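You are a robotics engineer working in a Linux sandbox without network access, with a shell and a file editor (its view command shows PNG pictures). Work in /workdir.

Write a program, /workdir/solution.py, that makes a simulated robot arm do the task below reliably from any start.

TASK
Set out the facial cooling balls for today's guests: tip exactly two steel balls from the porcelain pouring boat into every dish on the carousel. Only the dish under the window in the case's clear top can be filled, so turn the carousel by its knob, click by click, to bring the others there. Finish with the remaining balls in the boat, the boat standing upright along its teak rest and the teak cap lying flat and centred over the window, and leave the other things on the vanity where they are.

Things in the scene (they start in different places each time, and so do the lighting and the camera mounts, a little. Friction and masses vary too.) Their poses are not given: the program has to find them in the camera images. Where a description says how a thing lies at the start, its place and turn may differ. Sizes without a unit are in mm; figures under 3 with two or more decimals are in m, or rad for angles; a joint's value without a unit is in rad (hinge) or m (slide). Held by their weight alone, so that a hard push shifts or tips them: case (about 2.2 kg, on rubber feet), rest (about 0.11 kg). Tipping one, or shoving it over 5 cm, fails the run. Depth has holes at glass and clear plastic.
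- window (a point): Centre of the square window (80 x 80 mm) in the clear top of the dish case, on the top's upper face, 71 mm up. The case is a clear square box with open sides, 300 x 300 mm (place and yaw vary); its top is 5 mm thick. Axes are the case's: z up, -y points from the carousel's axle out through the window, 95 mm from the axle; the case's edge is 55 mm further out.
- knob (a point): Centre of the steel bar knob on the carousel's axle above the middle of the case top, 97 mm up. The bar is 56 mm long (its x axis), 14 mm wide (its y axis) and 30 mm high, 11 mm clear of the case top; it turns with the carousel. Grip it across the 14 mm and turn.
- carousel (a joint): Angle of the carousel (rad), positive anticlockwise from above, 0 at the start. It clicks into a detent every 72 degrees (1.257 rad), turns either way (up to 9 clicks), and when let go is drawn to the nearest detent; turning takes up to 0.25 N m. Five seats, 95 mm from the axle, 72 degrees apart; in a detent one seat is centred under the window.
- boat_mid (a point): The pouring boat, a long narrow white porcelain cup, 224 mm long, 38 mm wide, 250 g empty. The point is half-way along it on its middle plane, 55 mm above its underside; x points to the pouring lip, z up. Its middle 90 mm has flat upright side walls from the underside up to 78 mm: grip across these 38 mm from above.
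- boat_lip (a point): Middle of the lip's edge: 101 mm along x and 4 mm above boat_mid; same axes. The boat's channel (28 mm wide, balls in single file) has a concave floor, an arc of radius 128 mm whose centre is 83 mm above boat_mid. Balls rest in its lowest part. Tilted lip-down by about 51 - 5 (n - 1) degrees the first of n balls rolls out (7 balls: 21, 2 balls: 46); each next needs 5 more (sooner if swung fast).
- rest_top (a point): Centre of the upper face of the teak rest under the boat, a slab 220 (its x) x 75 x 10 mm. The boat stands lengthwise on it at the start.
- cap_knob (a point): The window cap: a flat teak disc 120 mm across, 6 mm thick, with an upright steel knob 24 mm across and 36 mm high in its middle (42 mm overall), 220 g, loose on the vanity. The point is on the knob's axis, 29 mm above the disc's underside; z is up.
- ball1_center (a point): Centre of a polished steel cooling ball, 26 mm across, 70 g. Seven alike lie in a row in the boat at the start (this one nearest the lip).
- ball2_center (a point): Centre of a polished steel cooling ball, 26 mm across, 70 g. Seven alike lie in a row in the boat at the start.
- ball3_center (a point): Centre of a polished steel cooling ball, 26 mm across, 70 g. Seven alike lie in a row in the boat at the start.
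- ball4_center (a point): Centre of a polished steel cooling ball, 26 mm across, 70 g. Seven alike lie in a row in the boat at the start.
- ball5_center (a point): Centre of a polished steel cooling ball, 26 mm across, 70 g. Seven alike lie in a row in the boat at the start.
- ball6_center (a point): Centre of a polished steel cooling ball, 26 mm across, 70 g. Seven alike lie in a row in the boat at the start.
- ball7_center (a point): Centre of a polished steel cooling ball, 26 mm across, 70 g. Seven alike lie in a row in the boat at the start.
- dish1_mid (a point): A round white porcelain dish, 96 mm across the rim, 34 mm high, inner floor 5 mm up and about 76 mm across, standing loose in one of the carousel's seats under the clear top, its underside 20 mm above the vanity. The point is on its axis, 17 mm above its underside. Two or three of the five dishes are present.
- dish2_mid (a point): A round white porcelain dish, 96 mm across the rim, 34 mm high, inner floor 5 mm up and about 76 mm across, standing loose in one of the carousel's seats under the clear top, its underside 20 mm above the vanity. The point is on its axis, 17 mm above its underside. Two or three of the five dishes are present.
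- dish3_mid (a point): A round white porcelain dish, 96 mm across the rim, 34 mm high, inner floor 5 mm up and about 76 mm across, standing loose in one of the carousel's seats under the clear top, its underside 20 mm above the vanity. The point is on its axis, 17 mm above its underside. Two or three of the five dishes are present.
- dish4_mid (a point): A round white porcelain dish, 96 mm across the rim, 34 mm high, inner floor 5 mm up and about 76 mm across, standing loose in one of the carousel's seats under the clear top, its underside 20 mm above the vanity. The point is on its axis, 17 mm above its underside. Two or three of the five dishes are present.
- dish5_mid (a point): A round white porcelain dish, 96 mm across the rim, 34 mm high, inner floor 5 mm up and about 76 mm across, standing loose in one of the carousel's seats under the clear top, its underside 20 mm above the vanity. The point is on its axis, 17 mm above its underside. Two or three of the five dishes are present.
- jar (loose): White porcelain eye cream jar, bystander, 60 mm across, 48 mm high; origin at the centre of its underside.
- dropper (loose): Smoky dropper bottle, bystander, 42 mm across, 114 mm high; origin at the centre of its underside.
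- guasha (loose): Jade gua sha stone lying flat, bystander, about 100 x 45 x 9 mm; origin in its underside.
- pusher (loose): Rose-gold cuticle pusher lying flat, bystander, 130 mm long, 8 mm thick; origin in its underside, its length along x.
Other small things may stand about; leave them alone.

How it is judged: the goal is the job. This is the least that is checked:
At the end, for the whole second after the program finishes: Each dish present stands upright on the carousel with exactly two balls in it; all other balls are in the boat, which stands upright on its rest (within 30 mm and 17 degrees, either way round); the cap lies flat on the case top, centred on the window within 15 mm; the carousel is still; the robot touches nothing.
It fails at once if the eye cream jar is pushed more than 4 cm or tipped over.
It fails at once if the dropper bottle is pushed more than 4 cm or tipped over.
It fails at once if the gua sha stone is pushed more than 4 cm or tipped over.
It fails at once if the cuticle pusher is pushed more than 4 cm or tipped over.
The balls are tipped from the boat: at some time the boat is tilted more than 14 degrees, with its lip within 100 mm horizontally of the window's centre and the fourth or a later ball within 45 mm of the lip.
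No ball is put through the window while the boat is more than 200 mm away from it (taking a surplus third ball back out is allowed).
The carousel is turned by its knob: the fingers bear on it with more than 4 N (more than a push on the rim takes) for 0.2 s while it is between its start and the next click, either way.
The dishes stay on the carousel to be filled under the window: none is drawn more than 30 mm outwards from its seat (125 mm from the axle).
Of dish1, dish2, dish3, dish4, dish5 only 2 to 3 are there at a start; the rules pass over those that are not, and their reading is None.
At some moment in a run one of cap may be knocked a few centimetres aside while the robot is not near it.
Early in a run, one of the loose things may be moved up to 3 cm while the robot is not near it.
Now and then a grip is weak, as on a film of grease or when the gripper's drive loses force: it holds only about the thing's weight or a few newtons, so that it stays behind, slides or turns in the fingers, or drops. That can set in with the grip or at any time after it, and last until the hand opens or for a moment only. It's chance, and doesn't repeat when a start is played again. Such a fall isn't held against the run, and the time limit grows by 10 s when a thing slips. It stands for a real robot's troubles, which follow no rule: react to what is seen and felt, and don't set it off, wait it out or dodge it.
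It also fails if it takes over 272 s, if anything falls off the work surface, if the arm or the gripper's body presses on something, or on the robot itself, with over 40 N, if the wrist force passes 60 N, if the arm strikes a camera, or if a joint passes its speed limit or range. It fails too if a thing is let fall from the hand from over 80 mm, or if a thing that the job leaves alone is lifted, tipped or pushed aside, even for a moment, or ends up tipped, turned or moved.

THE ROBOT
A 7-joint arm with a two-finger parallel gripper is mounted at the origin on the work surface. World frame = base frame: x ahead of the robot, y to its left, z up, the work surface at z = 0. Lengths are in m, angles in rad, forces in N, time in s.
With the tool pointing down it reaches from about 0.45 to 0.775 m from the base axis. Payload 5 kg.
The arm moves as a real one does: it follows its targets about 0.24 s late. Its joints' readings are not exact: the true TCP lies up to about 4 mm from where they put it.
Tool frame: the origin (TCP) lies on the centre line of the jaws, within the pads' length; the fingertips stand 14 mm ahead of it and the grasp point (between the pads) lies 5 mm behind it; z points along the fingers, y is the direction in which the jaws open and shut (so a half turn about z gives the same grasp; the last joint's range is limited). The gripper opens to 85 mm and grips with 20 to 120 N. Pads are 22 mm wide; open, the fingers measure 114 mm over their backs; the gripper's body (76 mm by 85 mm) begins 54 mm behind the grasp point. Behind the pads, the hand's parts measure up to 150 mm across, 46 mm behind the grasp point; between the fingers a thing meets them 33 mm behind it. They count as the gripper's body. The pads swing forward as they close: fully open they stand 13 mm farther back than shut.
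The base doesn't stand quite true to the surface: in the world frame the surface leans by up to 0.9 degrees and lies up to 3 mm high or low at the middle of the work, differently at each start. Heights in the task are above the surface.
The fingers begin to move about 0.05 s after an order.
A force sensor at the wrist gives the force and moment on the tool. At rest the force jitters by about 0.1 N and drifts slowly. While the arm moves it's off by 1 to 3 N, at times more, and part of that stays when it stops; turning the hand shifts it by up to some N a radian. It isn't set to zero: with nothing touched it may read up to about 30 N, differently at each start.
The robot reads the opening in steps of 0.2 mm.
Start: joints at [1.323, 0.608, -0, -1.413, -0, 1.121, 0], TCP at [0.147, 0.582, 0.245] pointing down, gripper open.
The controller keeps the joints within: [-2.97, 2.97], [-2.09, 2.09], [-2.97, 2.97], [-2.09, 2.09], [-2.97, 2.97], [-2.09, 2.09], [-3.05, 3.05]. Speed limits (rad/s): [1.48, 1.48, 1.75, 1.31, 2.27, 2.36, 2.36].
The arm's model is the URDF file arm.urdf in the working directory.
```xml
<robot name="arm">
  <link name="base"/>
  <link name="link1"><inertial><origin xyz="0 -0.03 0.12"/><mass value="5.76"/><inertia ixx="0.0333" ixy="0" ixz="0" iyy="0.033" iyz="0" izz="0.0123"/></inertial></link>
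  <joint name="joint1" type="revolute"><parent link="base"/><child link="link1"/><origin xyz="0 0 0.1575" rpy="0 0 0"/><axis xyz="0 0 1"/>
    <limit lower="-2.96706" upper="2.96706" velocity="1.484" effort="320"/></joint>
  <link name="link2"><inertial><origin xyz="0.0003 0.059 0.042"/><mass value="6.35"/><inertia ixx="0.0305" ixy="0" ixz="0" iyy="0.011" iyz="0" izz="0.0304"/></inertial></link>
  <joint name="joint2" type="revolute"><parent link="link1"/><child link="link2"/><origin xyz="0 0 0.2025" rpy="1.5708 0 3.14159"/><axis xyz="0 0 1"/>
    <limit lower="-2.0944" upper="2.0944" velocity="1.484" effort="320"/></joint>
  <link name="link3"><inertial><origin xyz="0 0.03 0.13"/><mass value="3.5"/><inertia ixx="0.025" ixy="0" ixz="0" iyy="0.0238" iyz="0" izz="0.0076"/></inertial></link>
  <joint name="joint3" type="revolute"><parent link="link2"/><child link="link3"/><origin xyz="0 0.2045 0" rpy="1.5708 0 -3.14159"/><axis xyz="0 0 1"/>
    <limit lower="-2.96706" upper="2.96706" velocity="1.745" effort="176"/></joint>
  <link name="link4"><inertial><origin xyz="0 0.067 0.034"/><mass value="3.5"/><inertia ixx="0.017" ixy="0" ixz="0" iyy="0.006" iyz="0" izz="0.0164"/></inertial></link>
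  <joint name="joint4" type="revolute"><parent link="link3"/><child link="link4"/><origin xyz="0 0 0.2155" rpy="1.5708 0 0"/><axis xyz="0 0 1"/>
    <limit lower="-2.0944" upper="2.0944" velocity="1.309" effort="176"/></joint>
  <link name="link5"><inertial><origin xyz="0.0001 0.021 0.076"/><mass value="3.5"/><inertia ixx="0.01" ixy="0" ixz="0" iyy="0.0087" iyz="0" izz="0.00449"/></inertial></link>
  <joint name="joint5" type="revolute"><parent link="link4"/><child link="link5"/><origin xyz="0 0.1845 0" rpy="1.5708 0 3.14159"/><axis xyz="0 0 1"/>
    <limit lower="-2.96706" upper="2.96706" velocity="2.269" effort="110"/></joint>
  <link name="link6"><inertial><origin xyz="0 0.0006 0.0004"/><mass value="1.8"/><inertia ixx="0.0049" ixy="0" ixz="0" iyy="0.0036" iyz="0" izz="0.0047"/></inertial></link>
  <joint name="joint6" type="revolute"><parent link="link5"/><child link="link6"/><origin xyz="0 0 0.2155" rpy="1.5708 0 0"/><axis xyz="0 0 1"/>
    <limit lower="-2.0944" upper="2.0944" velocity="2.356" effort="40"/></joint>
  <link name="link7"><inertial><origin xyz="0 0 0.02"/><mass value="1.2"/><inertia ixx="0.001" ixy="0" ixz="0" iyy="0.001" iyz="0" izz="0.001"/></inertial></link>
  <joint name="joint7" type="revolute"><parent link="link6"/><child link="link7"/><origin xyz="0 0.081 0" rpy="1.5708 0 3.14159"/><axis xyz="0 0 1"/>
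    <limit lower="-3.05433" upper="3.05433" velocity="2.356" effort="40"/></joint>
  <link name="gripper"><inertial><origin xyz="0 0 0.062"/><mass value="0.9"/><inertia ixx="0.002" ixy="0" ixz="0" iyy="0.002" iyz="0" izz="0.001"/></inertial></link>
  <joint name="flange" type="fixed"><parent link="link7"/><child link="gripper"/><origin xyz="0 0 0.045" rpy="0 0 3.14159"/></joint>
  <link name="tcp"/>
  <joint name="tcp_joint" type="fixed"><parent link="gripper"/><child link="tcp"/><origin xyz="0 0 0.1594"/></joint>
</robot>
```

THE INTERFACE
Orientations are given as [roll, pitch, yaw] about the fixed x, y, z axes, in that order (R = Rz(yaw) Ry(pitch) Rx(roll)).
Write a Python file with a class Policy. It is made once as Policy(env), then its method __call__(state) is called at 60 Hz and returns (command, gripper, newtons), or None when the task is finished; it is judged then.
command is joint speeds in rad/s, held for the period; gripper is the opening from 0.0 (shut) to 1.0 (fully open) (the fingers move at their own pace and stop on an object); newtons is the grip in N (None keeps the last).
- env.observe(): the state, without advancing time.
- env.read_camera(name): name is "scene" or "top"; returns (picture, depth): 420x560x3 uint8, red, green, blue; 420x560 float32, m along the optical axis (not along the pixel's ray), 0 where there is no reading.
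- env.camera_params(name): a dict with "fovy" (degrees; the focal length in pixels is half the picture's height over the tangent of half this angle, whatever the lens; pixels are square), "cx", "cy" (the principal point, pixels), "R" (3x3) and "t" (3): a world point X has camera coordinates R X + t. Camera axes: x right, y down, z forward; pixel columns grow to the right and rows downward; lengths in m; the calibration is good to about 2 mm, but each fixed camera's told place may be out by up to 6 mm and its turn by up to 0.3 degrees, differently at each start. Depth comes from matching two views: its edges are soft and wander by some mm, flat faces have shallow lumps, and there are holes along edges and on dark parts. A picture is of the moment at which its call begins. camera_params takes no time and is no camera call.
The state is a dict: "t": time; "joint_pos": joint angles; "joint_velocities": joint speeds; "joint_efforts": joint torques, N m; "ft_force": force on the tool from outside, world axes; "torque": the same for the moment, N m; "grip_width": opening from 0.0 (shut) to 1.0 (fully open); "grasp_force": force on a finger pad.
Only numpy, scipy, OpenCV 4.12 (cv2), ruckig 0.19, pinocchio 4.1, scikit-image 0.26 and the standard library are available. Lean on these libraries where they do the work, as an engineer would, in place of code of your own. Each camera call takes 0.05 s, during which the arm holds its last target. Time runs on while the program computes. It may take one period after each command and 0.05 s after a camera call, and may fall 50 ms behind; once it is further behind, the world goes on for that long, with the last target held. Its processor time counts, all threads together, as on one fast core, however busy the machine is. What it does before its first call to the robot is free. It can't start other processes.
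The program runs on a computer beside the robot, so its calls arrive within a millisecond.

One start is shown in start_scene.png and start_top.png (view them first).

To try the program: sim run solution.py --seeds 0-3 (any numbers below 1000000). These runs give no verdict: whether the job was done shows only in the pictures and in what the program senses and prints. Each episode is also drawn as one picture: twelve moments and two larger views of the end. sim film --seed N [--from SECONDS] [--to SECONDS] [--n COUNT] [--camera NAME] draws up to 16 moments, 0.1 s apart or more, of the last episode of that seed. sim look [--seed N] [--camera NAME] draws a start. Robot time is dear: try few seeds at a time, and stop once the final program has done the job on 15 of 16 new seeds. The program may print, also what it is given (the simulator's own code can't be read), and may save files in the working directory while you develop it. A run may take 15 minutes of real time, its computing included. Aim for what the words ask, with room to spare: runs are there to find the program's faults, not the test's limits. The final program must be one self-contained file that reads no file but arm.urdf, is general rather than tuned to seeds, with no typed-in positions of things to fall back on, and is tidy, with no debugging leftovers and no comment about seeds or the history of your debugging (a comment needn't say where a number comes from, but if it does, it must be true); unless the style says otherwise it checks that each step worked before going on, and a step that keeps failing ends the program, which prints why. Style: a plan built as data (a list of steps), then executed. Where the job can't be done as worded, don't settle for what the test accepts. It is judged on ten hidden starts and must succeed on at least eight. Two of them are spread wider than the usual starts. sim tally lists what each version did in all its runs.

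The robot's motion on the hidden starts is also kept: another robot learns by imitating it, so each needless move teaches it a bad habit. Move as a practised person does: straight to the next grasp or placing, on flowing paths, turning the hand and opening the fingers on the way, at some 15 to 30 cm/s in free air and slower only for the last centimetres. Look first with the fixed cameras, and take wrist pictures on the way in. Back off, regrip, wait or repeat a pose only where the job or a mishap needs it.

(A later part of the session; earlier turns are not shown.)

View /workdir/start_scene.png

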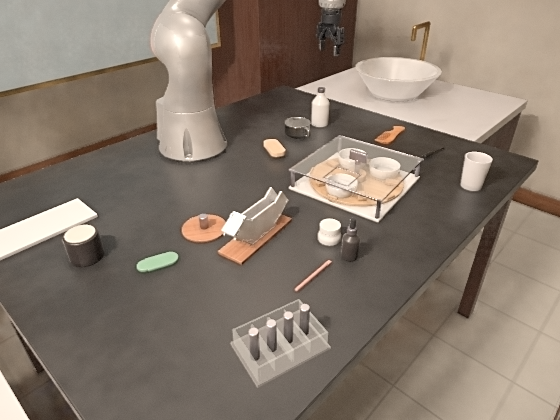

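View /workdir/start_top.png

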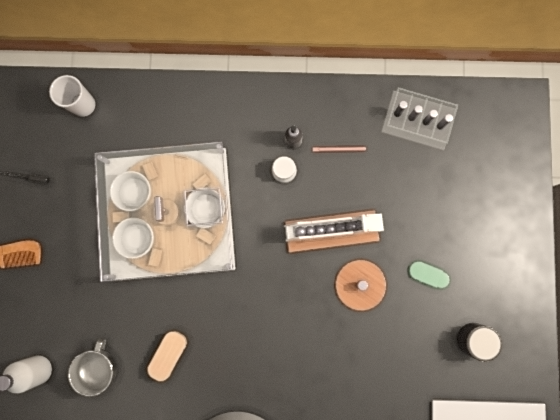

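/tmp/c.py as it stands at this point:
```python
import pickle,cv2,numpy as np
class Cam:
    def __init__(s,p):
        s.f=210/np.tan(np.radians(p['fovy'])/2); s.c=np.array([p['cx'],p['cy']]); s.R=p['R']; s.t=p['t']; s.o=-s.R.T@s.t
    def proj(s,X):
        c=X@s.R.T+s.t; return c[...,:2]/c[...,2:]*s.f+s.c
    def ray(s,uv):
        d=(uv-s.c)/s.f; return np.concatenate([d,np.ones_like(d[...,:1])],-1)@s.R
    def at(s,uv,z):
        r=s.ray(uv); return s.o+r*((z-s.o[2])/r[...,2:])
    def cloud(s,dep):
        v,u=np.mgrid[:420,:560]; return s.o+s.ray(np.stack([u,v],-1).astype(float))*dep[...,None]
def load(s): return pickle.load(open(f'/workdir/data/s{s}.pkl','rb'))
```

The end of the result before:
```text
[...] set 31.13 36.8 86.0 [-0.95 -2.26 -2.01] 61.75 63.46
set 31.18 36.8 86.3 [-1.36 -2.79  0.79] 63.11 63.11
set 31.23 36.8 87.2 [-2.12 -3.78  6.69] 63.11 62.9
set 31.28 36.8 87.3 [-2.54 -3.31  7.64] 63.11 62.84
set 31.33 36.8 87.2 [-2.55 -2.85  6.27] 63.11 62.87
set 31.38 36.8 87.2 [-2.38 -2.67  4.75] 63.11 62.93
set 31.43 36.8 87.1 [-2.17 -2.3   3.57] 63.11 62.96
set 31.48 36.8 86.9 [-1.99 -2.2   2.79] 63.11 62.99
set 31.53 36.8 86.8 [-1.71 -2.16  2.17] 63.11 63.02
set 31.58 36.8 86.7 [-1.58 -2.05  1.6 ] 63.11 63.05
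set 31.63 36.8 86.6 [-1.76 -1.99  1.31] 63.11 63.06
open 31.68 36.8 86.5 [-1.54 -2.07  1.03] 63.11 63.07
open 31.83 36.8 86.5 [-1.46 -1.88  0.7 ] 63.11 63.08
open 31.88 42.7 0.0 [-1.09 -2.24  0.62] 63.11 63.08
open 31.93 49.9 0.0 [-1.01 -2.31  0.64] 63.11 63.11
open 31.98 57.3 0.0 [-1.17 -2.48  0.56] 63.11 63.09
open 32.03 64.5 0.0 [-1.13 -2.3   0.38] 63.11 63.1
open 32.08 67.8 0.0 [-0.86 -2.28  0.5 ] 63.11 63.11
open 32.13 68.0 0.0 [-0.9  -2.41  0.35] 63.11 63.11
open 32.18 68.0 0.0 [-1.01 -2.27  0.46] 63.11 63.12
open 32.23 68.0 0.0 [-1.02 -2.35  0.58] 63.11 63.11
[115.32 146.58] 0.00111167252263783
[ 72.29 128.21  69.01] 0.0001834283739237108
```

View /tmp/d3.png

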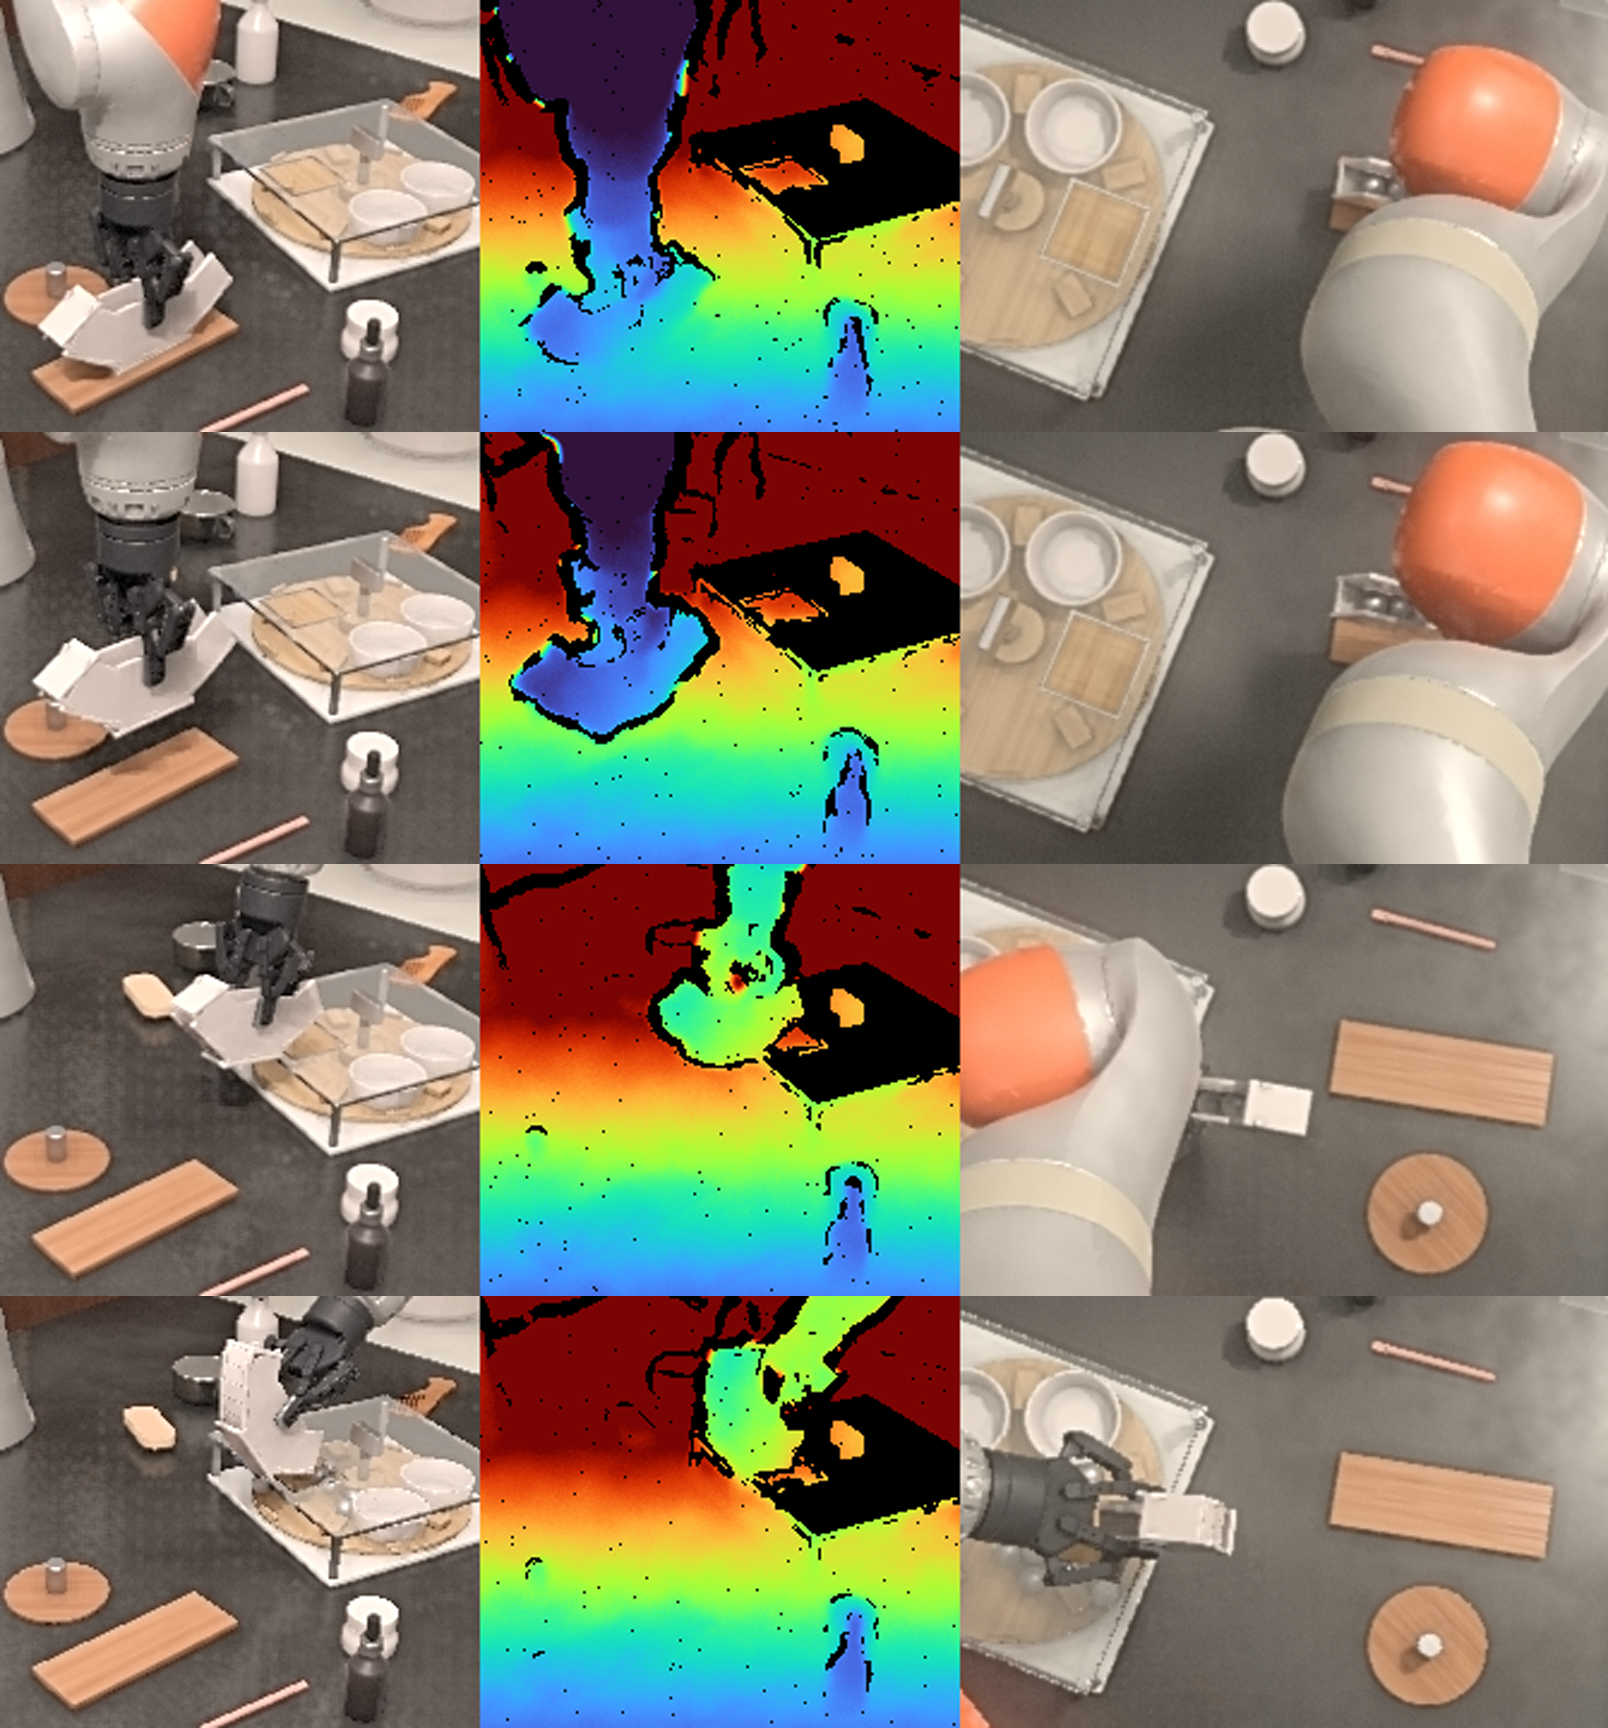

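```bash
mkdir -p /workdir/src; cd /workdir/src; cat > a_head.py <<'E'
"""Tip two steel balls into every dish on the carousel, stand the boat back and cap the window.

The job is planned as a list of steps from what the fixed cameras show; each step checks its own
result, and after a mishap the plan is rebuilt from the state of the scene.

All poses are in the surface frame (z = 0 on the vanity, z along its normal), in m and rad.
A pose is [x, y, z, yaw, tilt]; a positive tilt lowers the pose's own x axis.
"""
from collections import Counter, deque, namedtuple
from itertools import permutations

import cv2
import numpy as np
import pinocchio as pin
from scipy import ndimage

cv2.setNumThreads(1)

DT = 1 / 60
DEG = np.pi / 180
UP = np.array([0.0, 0.0, 1.0])

# Case and carousel
CASE_HALF = 0.150
CASE_TOP = 0.071
KNOB_HEIGHT = 0.097
KNOB_WIDTH = 0.014
SEATS = 5
CLICK = 2 * np.pi / SEATS
SEAT_RADIUS = 0.095
DISH_FLOOR = 0.025
BALLS_PER_DISH = 2

# Boat, in its own frame: origin in the middle of the underside, x towards the lip
BOAT_WIDTH = 0.038
BOAT_LIP = np.array([0.101, 0.0, 0.059])
BOAT_ARC_CENTRE = np.array([0.0, 0.0, 0.138])
BOAT_OUTLINE = 1e-3 * np.array([(-50, 0), (50, 0), (50, 10), (111, 47), (74, 96), (48, 78),
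                                (-48, 78), (-69, 100), (-114, 69), (-111, 47), (-50, 10)])
BALLS = 7
BALL_RADIUS = 0.013
BALL_WEIGHT = 0.69
EMPTY_BOAT_WEIGHT = 2.45
REST_SIZE = (0.220, 0.075)
REST_TOP = 0.010

# Cap
CAP_RADIUS = 0.060
CAP_THICKNESS = 0.006
CAP_KNOB_WIDTH = 0.024


class Mishap(Exception):
    """A step did not have its intended result."""


def rotation(yaw, tilt=0.0):
    return pin.rpy.rpyToMatrix(0.0, float(tilt), float(yaw))


def heading(yaw):
    return np.array([np.cos(yaw), np.sin(yaw), 0.0])


def wrap(angle, period=2 * np.pi):
    return (angle + period / 2) % period - period / 2


def make_pose(point, yaw=0.0, tilt=0.0):
    return np.r_[point, yaw, tilt]


def raised(pose, height):
    return pose + [0, 0, height, 0, 0]


def placed(points, pose):
    """Points given in the frame of `pose`, in the surface frame."""
    return points @ rotation(*pose[3:]).T + pose[:3]


def local(points, pose):
    """Surface-frame points in the frame of `pose`."""
    return (points - pose[:3]) @ rotation(*pose[3:])


def polyline(corners, spacing):
    """Evenly spaced points along the line through `corners`."""
    corners = np.asarray(corners, float)
    along = np.r_[0, np.cumsum(np.linalg.norm(np.diff(corners, axis=0), axis=1))]
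    at = np.linspace(0, along[-1], int(along[-1] / spacing) + 2)
    return np.stack([np.interp(at, along, column) for column in corners.T], axis=1)


def on_boat(side_view, y):
    """Points of the boat's side view (x, z), at the distance y from its middle plane."""
    return np.insert(np.asarray(side_view, float), 1, y, axis=1)

E
cat > b_vision.py <<'E'

# ---------------------------------------------------------------------------------- cameras

class Camera:
    """Pinhole model of a fixed camera."""

    def __init__(self, params):
        self.focal = 210 / np.tan(params["fovy"] * DEG / 2)
        self.centre = np.array([params["cx"], params["cy"]])
        self.R = np.array(params["R"])
        self.origin = -self.R.T @ params["t"]
        self.pixels = np.stack(np.meshgrid(np.arange(560.0), np.arange(420.0)), axis=-1)
        self.rays = self.ray(self.pixels).astype(np.float32)

    def move_into(self, frame):
        self.R = self.R @ frame.rotation
        self.origin = frame.actInv(self.origin)
        self.rays = self.rays @ frame.rotation.astype(np.float32)

    def ray(self, pixel):
        """Direction through a pixel, scaled to unit depth."""
        return (pixel - self.centre) / self.focal @ self.R[:2] + self.R[2]

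    def project(self, points):
        seen = (points - self.origin) @ self.R.T
        return seen[..., :2] / seen[..., 2:] * self.focal + self.centre

    def at_height(self, pixel, z):
        ray = self.ray(pixel)
        return self.origin + ray * (z - self.origin[2]) / ray[..., 2:]


def in_work_area(points):
    return (abs(points[..., 0] - 0.58) < 0.3) & (abs(points[..., 1]) < 0.5)


def surface_slope(camera, depth):
    """Slope (dz/dx, dz/dy) of the vanity in a depth picture."""
    points = (camera.origin + camera.rays[::3, ::3] * depth[::3, ::3, None]).reshape(-1, 3)
    points = points[in_work_area(points) & (abs(points[:, 2]) < 0.035)]
    terms = np.c_[points[:, :2], np.ones(len(points))]
    inliers = slice(None)
    for tolerance in (0.010, 0.006, 0.005, 0.005):
        plane = np.linalg.lstsq(terms[inliers], points[inliers, 2], rcond=None)[0]
        inliers = abs(terms @ plane - points[:, 2]) < tolerance
    return plane[:2]


class View:
    """One picture, its depth rescaled so that the vanity lies at z = 0."""

    def __init__(self, camera, picture, depth):
        self.camera, self.picture = camera, picture
        rays, coarse = camera.rays[::6, ::6], depth[::6, ::6]
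        points = camera.origin + rays * coarse[..., None]
        bare = in_work_area(points) & (abs(points[..., 2]) < 0.025)
        self.depth = depth * np.float32(np.median(-camera.origin[2] / (rays[bare, 2] * coarse[bare])))
        self.hole = depth == 0
        self.height = np.where(self.hole, 0, np.float32(camera.origin[2]) + camera.rays[..., 2] * self.depth)
        self.bare_colour = np.median(picture[::6, ::6][bare], axis=0)

    def sample(self, image, points, interpolation=cv2.INTER_LINEAR):
        """Values of `image` where the points (an array of rows x columns x 3) appear."""
        pixels = self.camera.project(points).astype(np.float32)
        return cv2.remap(image, pixels, None, interpolation, borderMode=cv2.BORDER_REPLICATE)

    def colours(self, points):
        return self.sample(self.picture, points).astype(np.float32)

    def nearer_by(self, points):
        """How far in front of the points the camera sees something; NaN without a reading."""
        depth = self.sample(self.depth, points, cv2.INTER_NEAREST)
        return np.where(depth > 0, (points - self.camera.origin) @ self.camera.R[2] - depth, np.nan)

    def cloud(self, mask):
        return self.camera.origin + self.camera.rays[mask] * self.depth[mask][:, None]


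def flat_grid(pose, half_x, half_y, cell):
    """Grid of points in the x-y plane of a pose; columns run along x, rows along y."""
    nx, ny = round(half_x / cell), round(half_y / cell)
    x, y = np.meshgrid(np.arange(-nx, nx + 1) * cell, np.arange(-ny, ny + 1) * cell)
    return placed(np.stack([x, y, np.zeros_like(x)], axis=-1), pose)


def stencil(polygons, half_x, half_y, cell):
    """Picture of the union of plane polygons, laid out like flat_grid."""
    half = np.array([round(half_x / cell), round(half_y / cell)])
    fine = np.zeros(3 * (2 * half[::-1] + 1), np.uint8)
    for polygon in polygons:
        corners = np.round(16 * (3 * (polygon / cell + half) + 1)).astype(np.int32)
        cv2.fillPoly(fine, [corners], 255, shift=4)
    return cv2.resize(fine, tuple(2 * half + 1), interpolation=cv2.INTER_AREA) / np.float32(255)


def best_match(evidence, shape, cell):
    """Mean evidence under a stencil at its best place, and that place from the grid's middle."""
    scores = cv2.matchTemplate(evidence.astype(np.float32), shape, cv2.TM_CCORR) / shape.sum()
    best = scores.max()
    peak = ndimage.center_of_mass(np.maximum(scores - (best - 0.03), 0))
    return best, (np.array(peak) - (np.array(scores.shape) - 1) / 2)[::-1] * cell


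def rectangle(length, width, yaw=0.0):
    corners = np.array([(1, 1), (-1, 1), (-1, -1), (1, -1)]) * (length / 2, width / 2)
    return corners @ rotation(yaw)[:2, :2].T


def circle(radius):
    angles = np.arange(36) * 10 * DEG
    return radius * np.c_[np.cos(angles), np.sin(angles)]


# ---------------------------------------------------------------------------------- finding things

def find_case(top):
    """Pose of the case (origin on the vanity, under the axle) from the hole its clear top leaves in the depth."""
    holes = cv2.morphologyEx(top.hole.astype(np.uint8), cv2.MORPH_OPEN, np.ones((3, 3), np.uint8))
    for outline in cv2.findContours(holes, cv2.RETR_EXTERNAL, cv2.CHAIN_APPROX_NONE)[0]:
        edge = top.camera.at_height(outline[:, 0].astype(float), CASE_TOP)
        centre, size, angle = cv2.minAreaRect(edge[:, :2].astype(np.float32))
        if np.allclose(size, 2 * CASE_HALF, atol=0.035):
            break
    else:
        raise Mishap("the case is not in view")
    case = make_pose([*centre, 0], angle * DEG)
    for _ in range(3):
        x, y, _ = local(edge, case).T
        trends = [sign * np.polyfit(along[side], across[side], 1)[0]
                  for along, across, sign in ((x, y, 1), (x, -y, -1), (y, x, -1), (y, -x, 1))
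                  for side in [(abs(across - CASE_HALF) < 0.012) & (abs(along) < 0.13)] if side.sum() > 20]
        case[3] += np.median(trends)
    case[:2] = top.camera.at_height(knob_pixel(top, case), KNOB_HEIGHT)[:2]

    def solid_share(yaw):
        window = make_pose(window_centre(make_pose(case[:3], yaw)), yaw)
        return np.isfinite(top.nearer_by(flat_grid(window, 0.03, 0.03, 0.005))).mean()

    case[3] = wrap(max(case[3] + np.arange(4) * np.pi / 2, key=solid_share))
    return case


def knob_pixel(view, case):
    """Middle of the knob's island of depth readings amid the clear top."""
    high = view.height > CASE_TOP - 0.005
    near = np.linalg.norm(view.cloud(high)[:, :2] - case[:2], axis=1) < 0.05
    if near.sum() < 40:
        raise Mishap("the knob is not in view")
    return view.camera.pixels[high][near].mean(axis=0)


def seat_centre(case, place, z):
    """Centre of the seat that lies `place` clicks anticlockwise from the window."""
    return case[:3] + SEAT_RADIUS * heading(case[3] - np.pi / 2 + place * CLICK) + z * UP


def window_centre(case):
    return seat_centre(case, 0, CASE_TOP)


def find_dishes(top, case):
    """For each place round the axle: 1 for a white dish, -1 for bare wood, 0 where the view is blocked."""
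    def warmth(colours):
        return (colours[..., 0] - colours[..., 2]) / (colours.sum(axis=-1) + 1)

    found = []
    for place in range(SEATS):
        grid = flat_grid(make_pose(seat_centre(case, place, 0.04), case[3]), 0.024, 0.024, 0.004)
        free = ~(top.nearer_by(grid) > 0.045)
        wooden = warmth(top.colours(grid)) - warmth(top.bare_colour) > 0.055
        found.append(0 if free.mean() < 0.4 else -1 if wooden[free].mean() > 0.5 else 1)
    return np.array(found)


def teak_evidence(view, grid):
    """1 where a grid point shows teak, -1 where it shows something else, 0 where it is hidden."""
    def redness(colours):
        return (colours[..., 0] - colours[..., 1]) / (colours.sum(axis=-1) + 1)

    teak = np.clip((redness(view.colours(grid)) - redness(view.bare_colour) - 0.04) / 0.025, -1, 1)
    nearer = view.nearer_by(grid)
    hidden = cv2.morphologyEx((~(nearer < 0.02)).astype(np.uint8), cv2.MORPH_OPEN, np.ones((2, 2), np.uint8))
    return np.where(cv2.dilate(hidden, np.ones((3, 3), np.uint8)), 0, teak)


def find_rest(top, guess):
    """Pose of the rest's upper face near a guess, or None."""
    cell = 0.002
    guess = make_pose([*guess[:2], REST_TOP], guess[3])
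    evidence = teak_evidence(top, flat_grid(guess, 0.15, 0.085, cell))
    turns = np.arange(-10, 11) * DEG
    matches = [best_match(evidence, stencil([rectangle(*REST_SIZE, turn)], 0.12, 0.06, cell), cell)
               for turn in turns]
    best = int(np.argmax([score for score, _ in matches]))
    score, shift = matches[best]
    return make_pose(placed(np.r_[shift, 0], guess), guess[3] + turns[best]) if score > 0.12 else None


def find_cap(views, rest, guess, reach):
    """Share of the cap's disc that is seen, and its centre, within `reach` of a guess on the vanity."""
    cell = 0.002 if reach < 0.15 else 0.004
    guess = make_pose([*guess[:2], CAP_THICKNESS])
    grid = flat_grid(guess, reach + CAP_RADIUS, reach + CAP_RADIUS, cell)
    evidence = np.clip(sum(teak_evidence(view, grid + shift) for view, shift in views), -1, 1)
    evidence[(abs(local(grid, rest)[..., :2]) < np.array(REST_SIZE) / 2 + 0.004).all(axis=-1)] = -0.3
    score, shift = best_match(evidence, stencil([circle(CAP_RADIUS)], 0.062, 0.062, cell), cell)
    return score, np.r_[guess[:2] + shift, 0]


def find_boat(top):
    """Pose of the boat standing upright in the open, or None."""
    tall = cv2.morphologyEx((top.height > 0.035).astype(np.uint8), cv2.MORPH_CLOSE, np.ones((3, 3), np.uint8))
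    tall[top.height > 0.135] = 0
    tall = cv2.morphologyEx(tall, cv2.MORPH_OPEN, np.ones((5, 5), np.uint8))
    count, labels, stats, _ = cv2.connectedComponentsWithStats(tall)
    whiteness = top.picture.min(axis=2).astype(np.float32)
    fits = []
    for label in np.nonzero(stats[1:, cv2.CC_STAT_AREA] > 900)[0] + 1:
        points = top.cloud((labels == label) & (top.height > 0.035))
        for guess in boat_guesses(points):
            fits.append(fit_boat_rims(top, whiteness, guess))
    score, boat = max(fits, key=lambda fit: fit[0], default=(0, None))
    return boat if score > 12 else None


def boat_guesses(points):
    """Rough boat pose for a blob of depth points, anchored at its highest end, the covered tail."""
    if len(points) < 300 or not in_work_area(points.mean(axis=0)):
        return
    centre, size, _ = cv2.minAreaRect(points[:, :2].astype(np.float32))
    if not (0.19 < max(size) < 0.33 and min(size) < 0.16):
        return
    tail = np.median(points[points[:, 2] > np.percentile(points[:, 2], 92)], axis=0)
    near = points[np.linalg.norm(points[:, :2] - tail[:2], axis=1) < 0.16]
    yaw = np.arctan2(*(np.median(near, axis=0) - tail)[1::-1])
    yield make_pose([*(tail + 0.078 * heading(yaw))[:2], REST_TOP], yaw)


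def fit_boat_rims(top, whiteness, guess):
    """Refine a boat pose so that its rims and tail cover lie on bright lines; returns (contrast, pose)."""
    points, weights = [], []

    def add(sample_points, weight):
        points.append(sample_points)
        weights.append(np.full(len(sample_points), weight / len(sample_points)))

    rim = polyline(BOAT_OUTLINE[[4, 5, 6]], 0.008)
    for side in (-1, 1):
        for y, weight in ((0.0165, 0.5), (0.0105, -0.3), (0.0225, -0.2)):
            add(on_boat(rim, side * y), weight)
    across = np.linspace(-0.012, 0.012, 5)
    for (x, z), outward in zip(BOAT_OUTLINE[[7, 8]], (1, -1)):
        for step, weight in ((-0.003, 0.15), (0.003, -0.15)):
            add(on_boat([(x + outward * step, z)] * 5, across), weight)
    points, weights = np.vstack(points), np.concatenate(weights)

    boat = guess.copy()
    for step, turn, n in ((0.003, 1.5 * DEG, 6), (0.001, 0.5 * DEG, 3)):
        steps = np.arange(-n, n + 1)
        shifts = flat_grid(make_pose([0, 0, 0], boat[3]), n * step, n * step, step).reshape(-1, 1, 3)
        scores = np.array([top.sample(whiteness, placed(points, boat + [0, 0, 0, k * turn, 0]) + shifts) @ weights
                           for k in steps])
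        k, i = np.unravel_index(scores.argmax(), scores.shape)
        boat += make_pose(shifts[i, 0], steps[k] * turn)
    return scores.max(), boat


def boat_displacement(scene, boat, hand):
    """Match the boat's silhouette in the scene camera near the pose `boat`.

    Returns (match, [along, up, tilt]): how it lies from that pose, in its own middle plane.
    """
    cell = 0.003
    middle = np.array([0, 0, 0.05])
    flat = flat_grid(make_pose([0, 0, 0]), 0.165, 0.147, cell)
    grid = placed(flat[..., [0, 2, 1]] + middle, boat)
    sight = local(scene.camera.origin, boat) - middle
    slant = sight[[0, 2]] / abs(sight[1])
    thickness = BOAT_WIDTH / 2 * np.linalg.norm(sight) / abs(sight[1])
    nearer = scene.nearer_by(grid)
    evidence = np.where(abs(nearer) < thickness + 0.025, 1.0, np.where(nearer > 0, 0, -1))
    evidence[np.isnan(nearer)] = -0.3
    evidence[grid[..., 2] < 0.04] = 0
    x, _, z = np.moveaxis(local(grid, hand), -1, 0)
    evidence[(abs(x) < 0.045 + 0.06 * abs(slant[0])) & (z > 0.02)] = 0

    def match(tilt):
        outline = (on_boat(BOAT_OUTLINE, 0) - middle) @ rotation(0, tilt).T
        walls = [outline[:, [0, 2]] + y * slant for y in np.linspace(-0.5, 0.5, 5) * BOAT_WIDTH]
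        score, shift = best_match(evidence, stencil(walls, 0.132, 0.099, cell), cell)
        return score, np.r_[shift, tilt]

    rough = max((match(tilt * DEG) for tilt in range(-42, 43, 7)), key=lambda m: m[0])
    return max((match(rough[1][2] + tilt * DEG) for tilt in np.arange(-4.5, 5, 1.5)), key=lambda m: m[0])

E
cat > /tmp/t1.py <<'E'
import pickle,time,sys
exec(open('/workdir/src/a_head.py').read()+open('/workdir/src/b_vision.py').read())
np.set_printoptions(precision=1,suppress=True,linewidth=220)
def setup(s):
    d=pickle.load(open(f'/workdir/data/s{s}.pkl','rb'))
    C={n:Camera(d[n+'_p']) for n in('top','scene')}
    sl=np.mean([surface_slope(C[n],d[n][0][1]) for n in C],0)
    R=pin.exp3(np.array([sl[1],-sl[0],0])); m=np.array([.55,0,0]); fr=pin.SE3(R,m-R@m)
    for c in C.values(): c.move_into(fr)
    return d,C,fr
if __name__=='__main__':
  for s in range(20):
    d,C,fr=setup(s)
    t0=time.process_time(); top,sc=[View(C[n],*d[n][0]) for n in C]; t1=time.process_time()
    case=find_case(top); di=find_dishes(top,case); t2=time.process_time()
    boat=find_boat(top); t3=time.process_time()
    rest=find_rest(top,boat); t4=time.process_time()
    s1,cap=find_cap([(top,0)],rest,[.55,-.1],.35); s1,cap=find_cap([(top,0)],rest,cap,.02); s2,c2=find_cap([(sc,0)],rest,cap,.04); t5=time.process_time()
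    m,dd=boat_displacement(sc,boat,raised(boat,.052)); t6=time.process_time()
    print(s,case[:2]*1e3,round(case[3]/DEG,1),di,boat[:2]*1e3,round(boat[3]/DEG,1),local(boat[:3],rest)[:2]*1e3,round((boat[3]-rest[3])/DEG,1),np.round([s1*10,s2*10],1),cap[:2]*1e3,(c2-cap)[:2]*1e3,round(m,2),dd*[1e3,1e3,1/DEG],(np.diff([t0,t1,t2,t3,t4,t5,t6])*1e3).astype(int))
E
OMP_NUM_THREADS=1 OPENBLAS_NUM_THREADS=1 python /tmp/t1.py
```

```text
0 [584.8 189.1] -22.3 [-1 -1  1  1 -1] [ 574.9 -147.7] 97.0 [-5.4 -8.4] 1.0 [9.5 8.3] [ 457.6 -267.8] [-14.2   2.7] 0.34 [13.5 -1.9  8.5] [ 3  6 27 25 19 23]
1 [566.3 235.4] 20.7 [-1  1 -1  1 -1] [ 581.7 -288.8] 91.7 [-12.9  -2.5] 1.0 [9.4 8. ] [ 402.9 -134.2] [ 11.6 -17. ] 0.34 [  6.5 -16.3   8.5] [ 4  6 37 29 16 23]
2 [562.9 189.6] -18.6 [-1  1  1 -1 -1] [ 553.8 -354.7] 80.5 [ 1.3 -3.9] 1.0 [9.4 3.7] [ 433.4 -289.9] [-15.5   7.2] 0.46 [ 8.5 -0.4  4. ] [ 6  6 33 24 16 22]
3 [546.3 179.9] 4.0 [ 1 -1  1 -1  1] [ 644.5 -224.4] 76.2 [ 9.2 -2.3] 1.0 [9.5 4. ] [ 513. -183.] [-1.3  1.5] 0.41 [ 4.4 -8.2  7. ] [ 3  6 34 23 16 23]
4 [594.1 199.4] -19.4 [ 1  1 -1  1 -1] [ 582.4 -331.7] 89.7 [-1.8  3.4] -1.0 [9.2 4.8] [ 441.8 -295.9] [-7.   4.2] 0.41 [15.9 -0.7  3. ] [ 4  6 38 24 17 24]
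5 [588.9 217.7] -10.1 [-1  1 -1  1 -1] [ 634.7 -161.5] 96.2 [-14.4  -5. ] -1.0 [9.3 8.5] [ 436.6 -334.7] [ 6.1 -7.9] 0.33 [13.5 -8.3  5.5] [ 3  6 35 27 17 24]
6 [570.4 189.1] -5.4 [ 1 -1 -1  1  1] [ 563.1 -329.8] 102.8 [1.1 0.2] -3.0 [9.2 7.9] [463.1 -72.1] [ 6.6 -1.9] 0.34 [ 9.8 -9.6  4.5] [ 5  6 33 22 16 22]
7 [575.4 222. ] -12.4 [ 1  1 -1 -1  1] [ 596.6 -323.3] 91.1 [-9.  -9.4] 1.0 [9.4 7.5] [ 431.8 -175.1] [-2.5  4.3] 0.37 [17.1 -5.8  4. ] [ 3  5 36 25 16 19]
8 [561.9 226.8] 12.8 [ 1  1 -1 -1  1] [ 670.1 -121.6] 80.2 [-6.5 -7.3] 0.0 [9.3 8.5] [ 442.5 -204.2] [ 20.2 -10.6] 0.38 [ 14.7 -14.6   7. ] [ 3  5 26 18 13 18]
9 [600.3 188.8] 12.9 [-1  1 -1  1  1] [ 594.7 -243.3] 84.5 [-1.5 -5.9] -1.0 [9.3 3.8] [ 466.1 -135.7] [-6.3 -5.9] 0.41 [ 7.6 -2.3  4. ] [ 3  5 26 19 12 17]
10 [599.  182.1] -16.3 [-1 -1  1  1  1] [ 535.3 -184.9] 77.6 [-7.1  2.8] -3.0 [9.3 1.5] [428.5 -78.1] [3.4 3.3] 0.44 [14.7 -3.7  5.5] [ 3  4 25 18 12 17]
11 [540.1 198.1] -21.5 [-1  1  1 -1  1] [ 620.7 -248.6] 88.9 [-7.9 -8.3] 0.0 [9.5 5.9] [ 491.5 -128.5] [ -0.5 -10.6] 0.37 [ 11.7 -13.2   5.5] [ 3  4 28 18 12 17]
12 [557.1 229.4] -14.9 [ 1 -1  1 -1  1] [ 564.7 -211.2] 98.2 [2.3 1.4] -3.0 [9.2 8.7] [ 378.9 -227.2] [ 17.8 -15.4] 0.36 [  7.  -13.7   4. ] [ 3  4 25 18 13 17]
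13 [596.9 224.6] -11.0 [ 1  1 -1  1 -1] [ 638.4 -212.9] 89.8 [16.6 -5.1] -2.0 [9.2 8.7] [ 442.2 -117. ] [ 2.6 -8.2] 0.4 [-7.7 -0.9  7. ] [ 3  5 26 19 13 18]
14 [586.8 196.7] 16.6 [ 1 -1  1 -1 -1] [ 565.5 -207.1] 107.1 [3.7 1.1] 3.0 [9.3 8.3] [ 359.5 -285.8] [ 7.2 -6.1] 0.32 [ 9.4 -4.4  4. ] [ 2  5 28 19 13 18]
15 [580.8 221.6] -20.8 [-1  1  1 -1 -1] [ 587.4 -201. ] 80.9 [ 4.9 -7.8] -1.0 [9.4 4.6] [ 440.1 -191.6] [-0.4 -3.7] 0.4 [ 6.2 -7.5  5.5] [ 3  4 26 19 12 18]
16 [571.6 191. ] -6.9 [-1 -1 -1  1  1] [ 577.6 -191.8] 73.7 [ 0.4 -1.6] -3.0 [9.4 6.1] [ 405.4 -176.1] [1.8 9.1] 0.43 [19.  -8.5  4. ] [ 3  5 33 23 14 18]
17 [584.9 185.5] -5.9 [ 1 -1 -1  1 -1] [ 590.7 -274.5] 86.0 [ 5.8 -3.3] 1.0 [8.7 5.2] [444.7 -88.7] [ 11.2 -10.5] 0.41 [12.  -9.   2.5] [ 4  7 38 27 18 26]
18 [565.5 214.9] -19.1 [-1 -1 -1  1  1] [ 516.1 -163.6] 85.8 [3.  1.1] 0.0 [9.2 6. ] [ 355.2 -268.1] [11.6 -3.2] 0.41 [16.1 -9.8  3. ] [ 6  7 35 18 13 18]
19 [567.4 230. ] -20.0 [ 1 -1  1 -1  1] [ 588.6 -158.6] 92.0 [-10.2  -7.5] 0.0 [9.3 9. ] [ 363.8 -240.2] [-3.2 -9.4] 0.35 [ 0.3 -4.9 10. ] [ 3  5 27 19 13 24]
```

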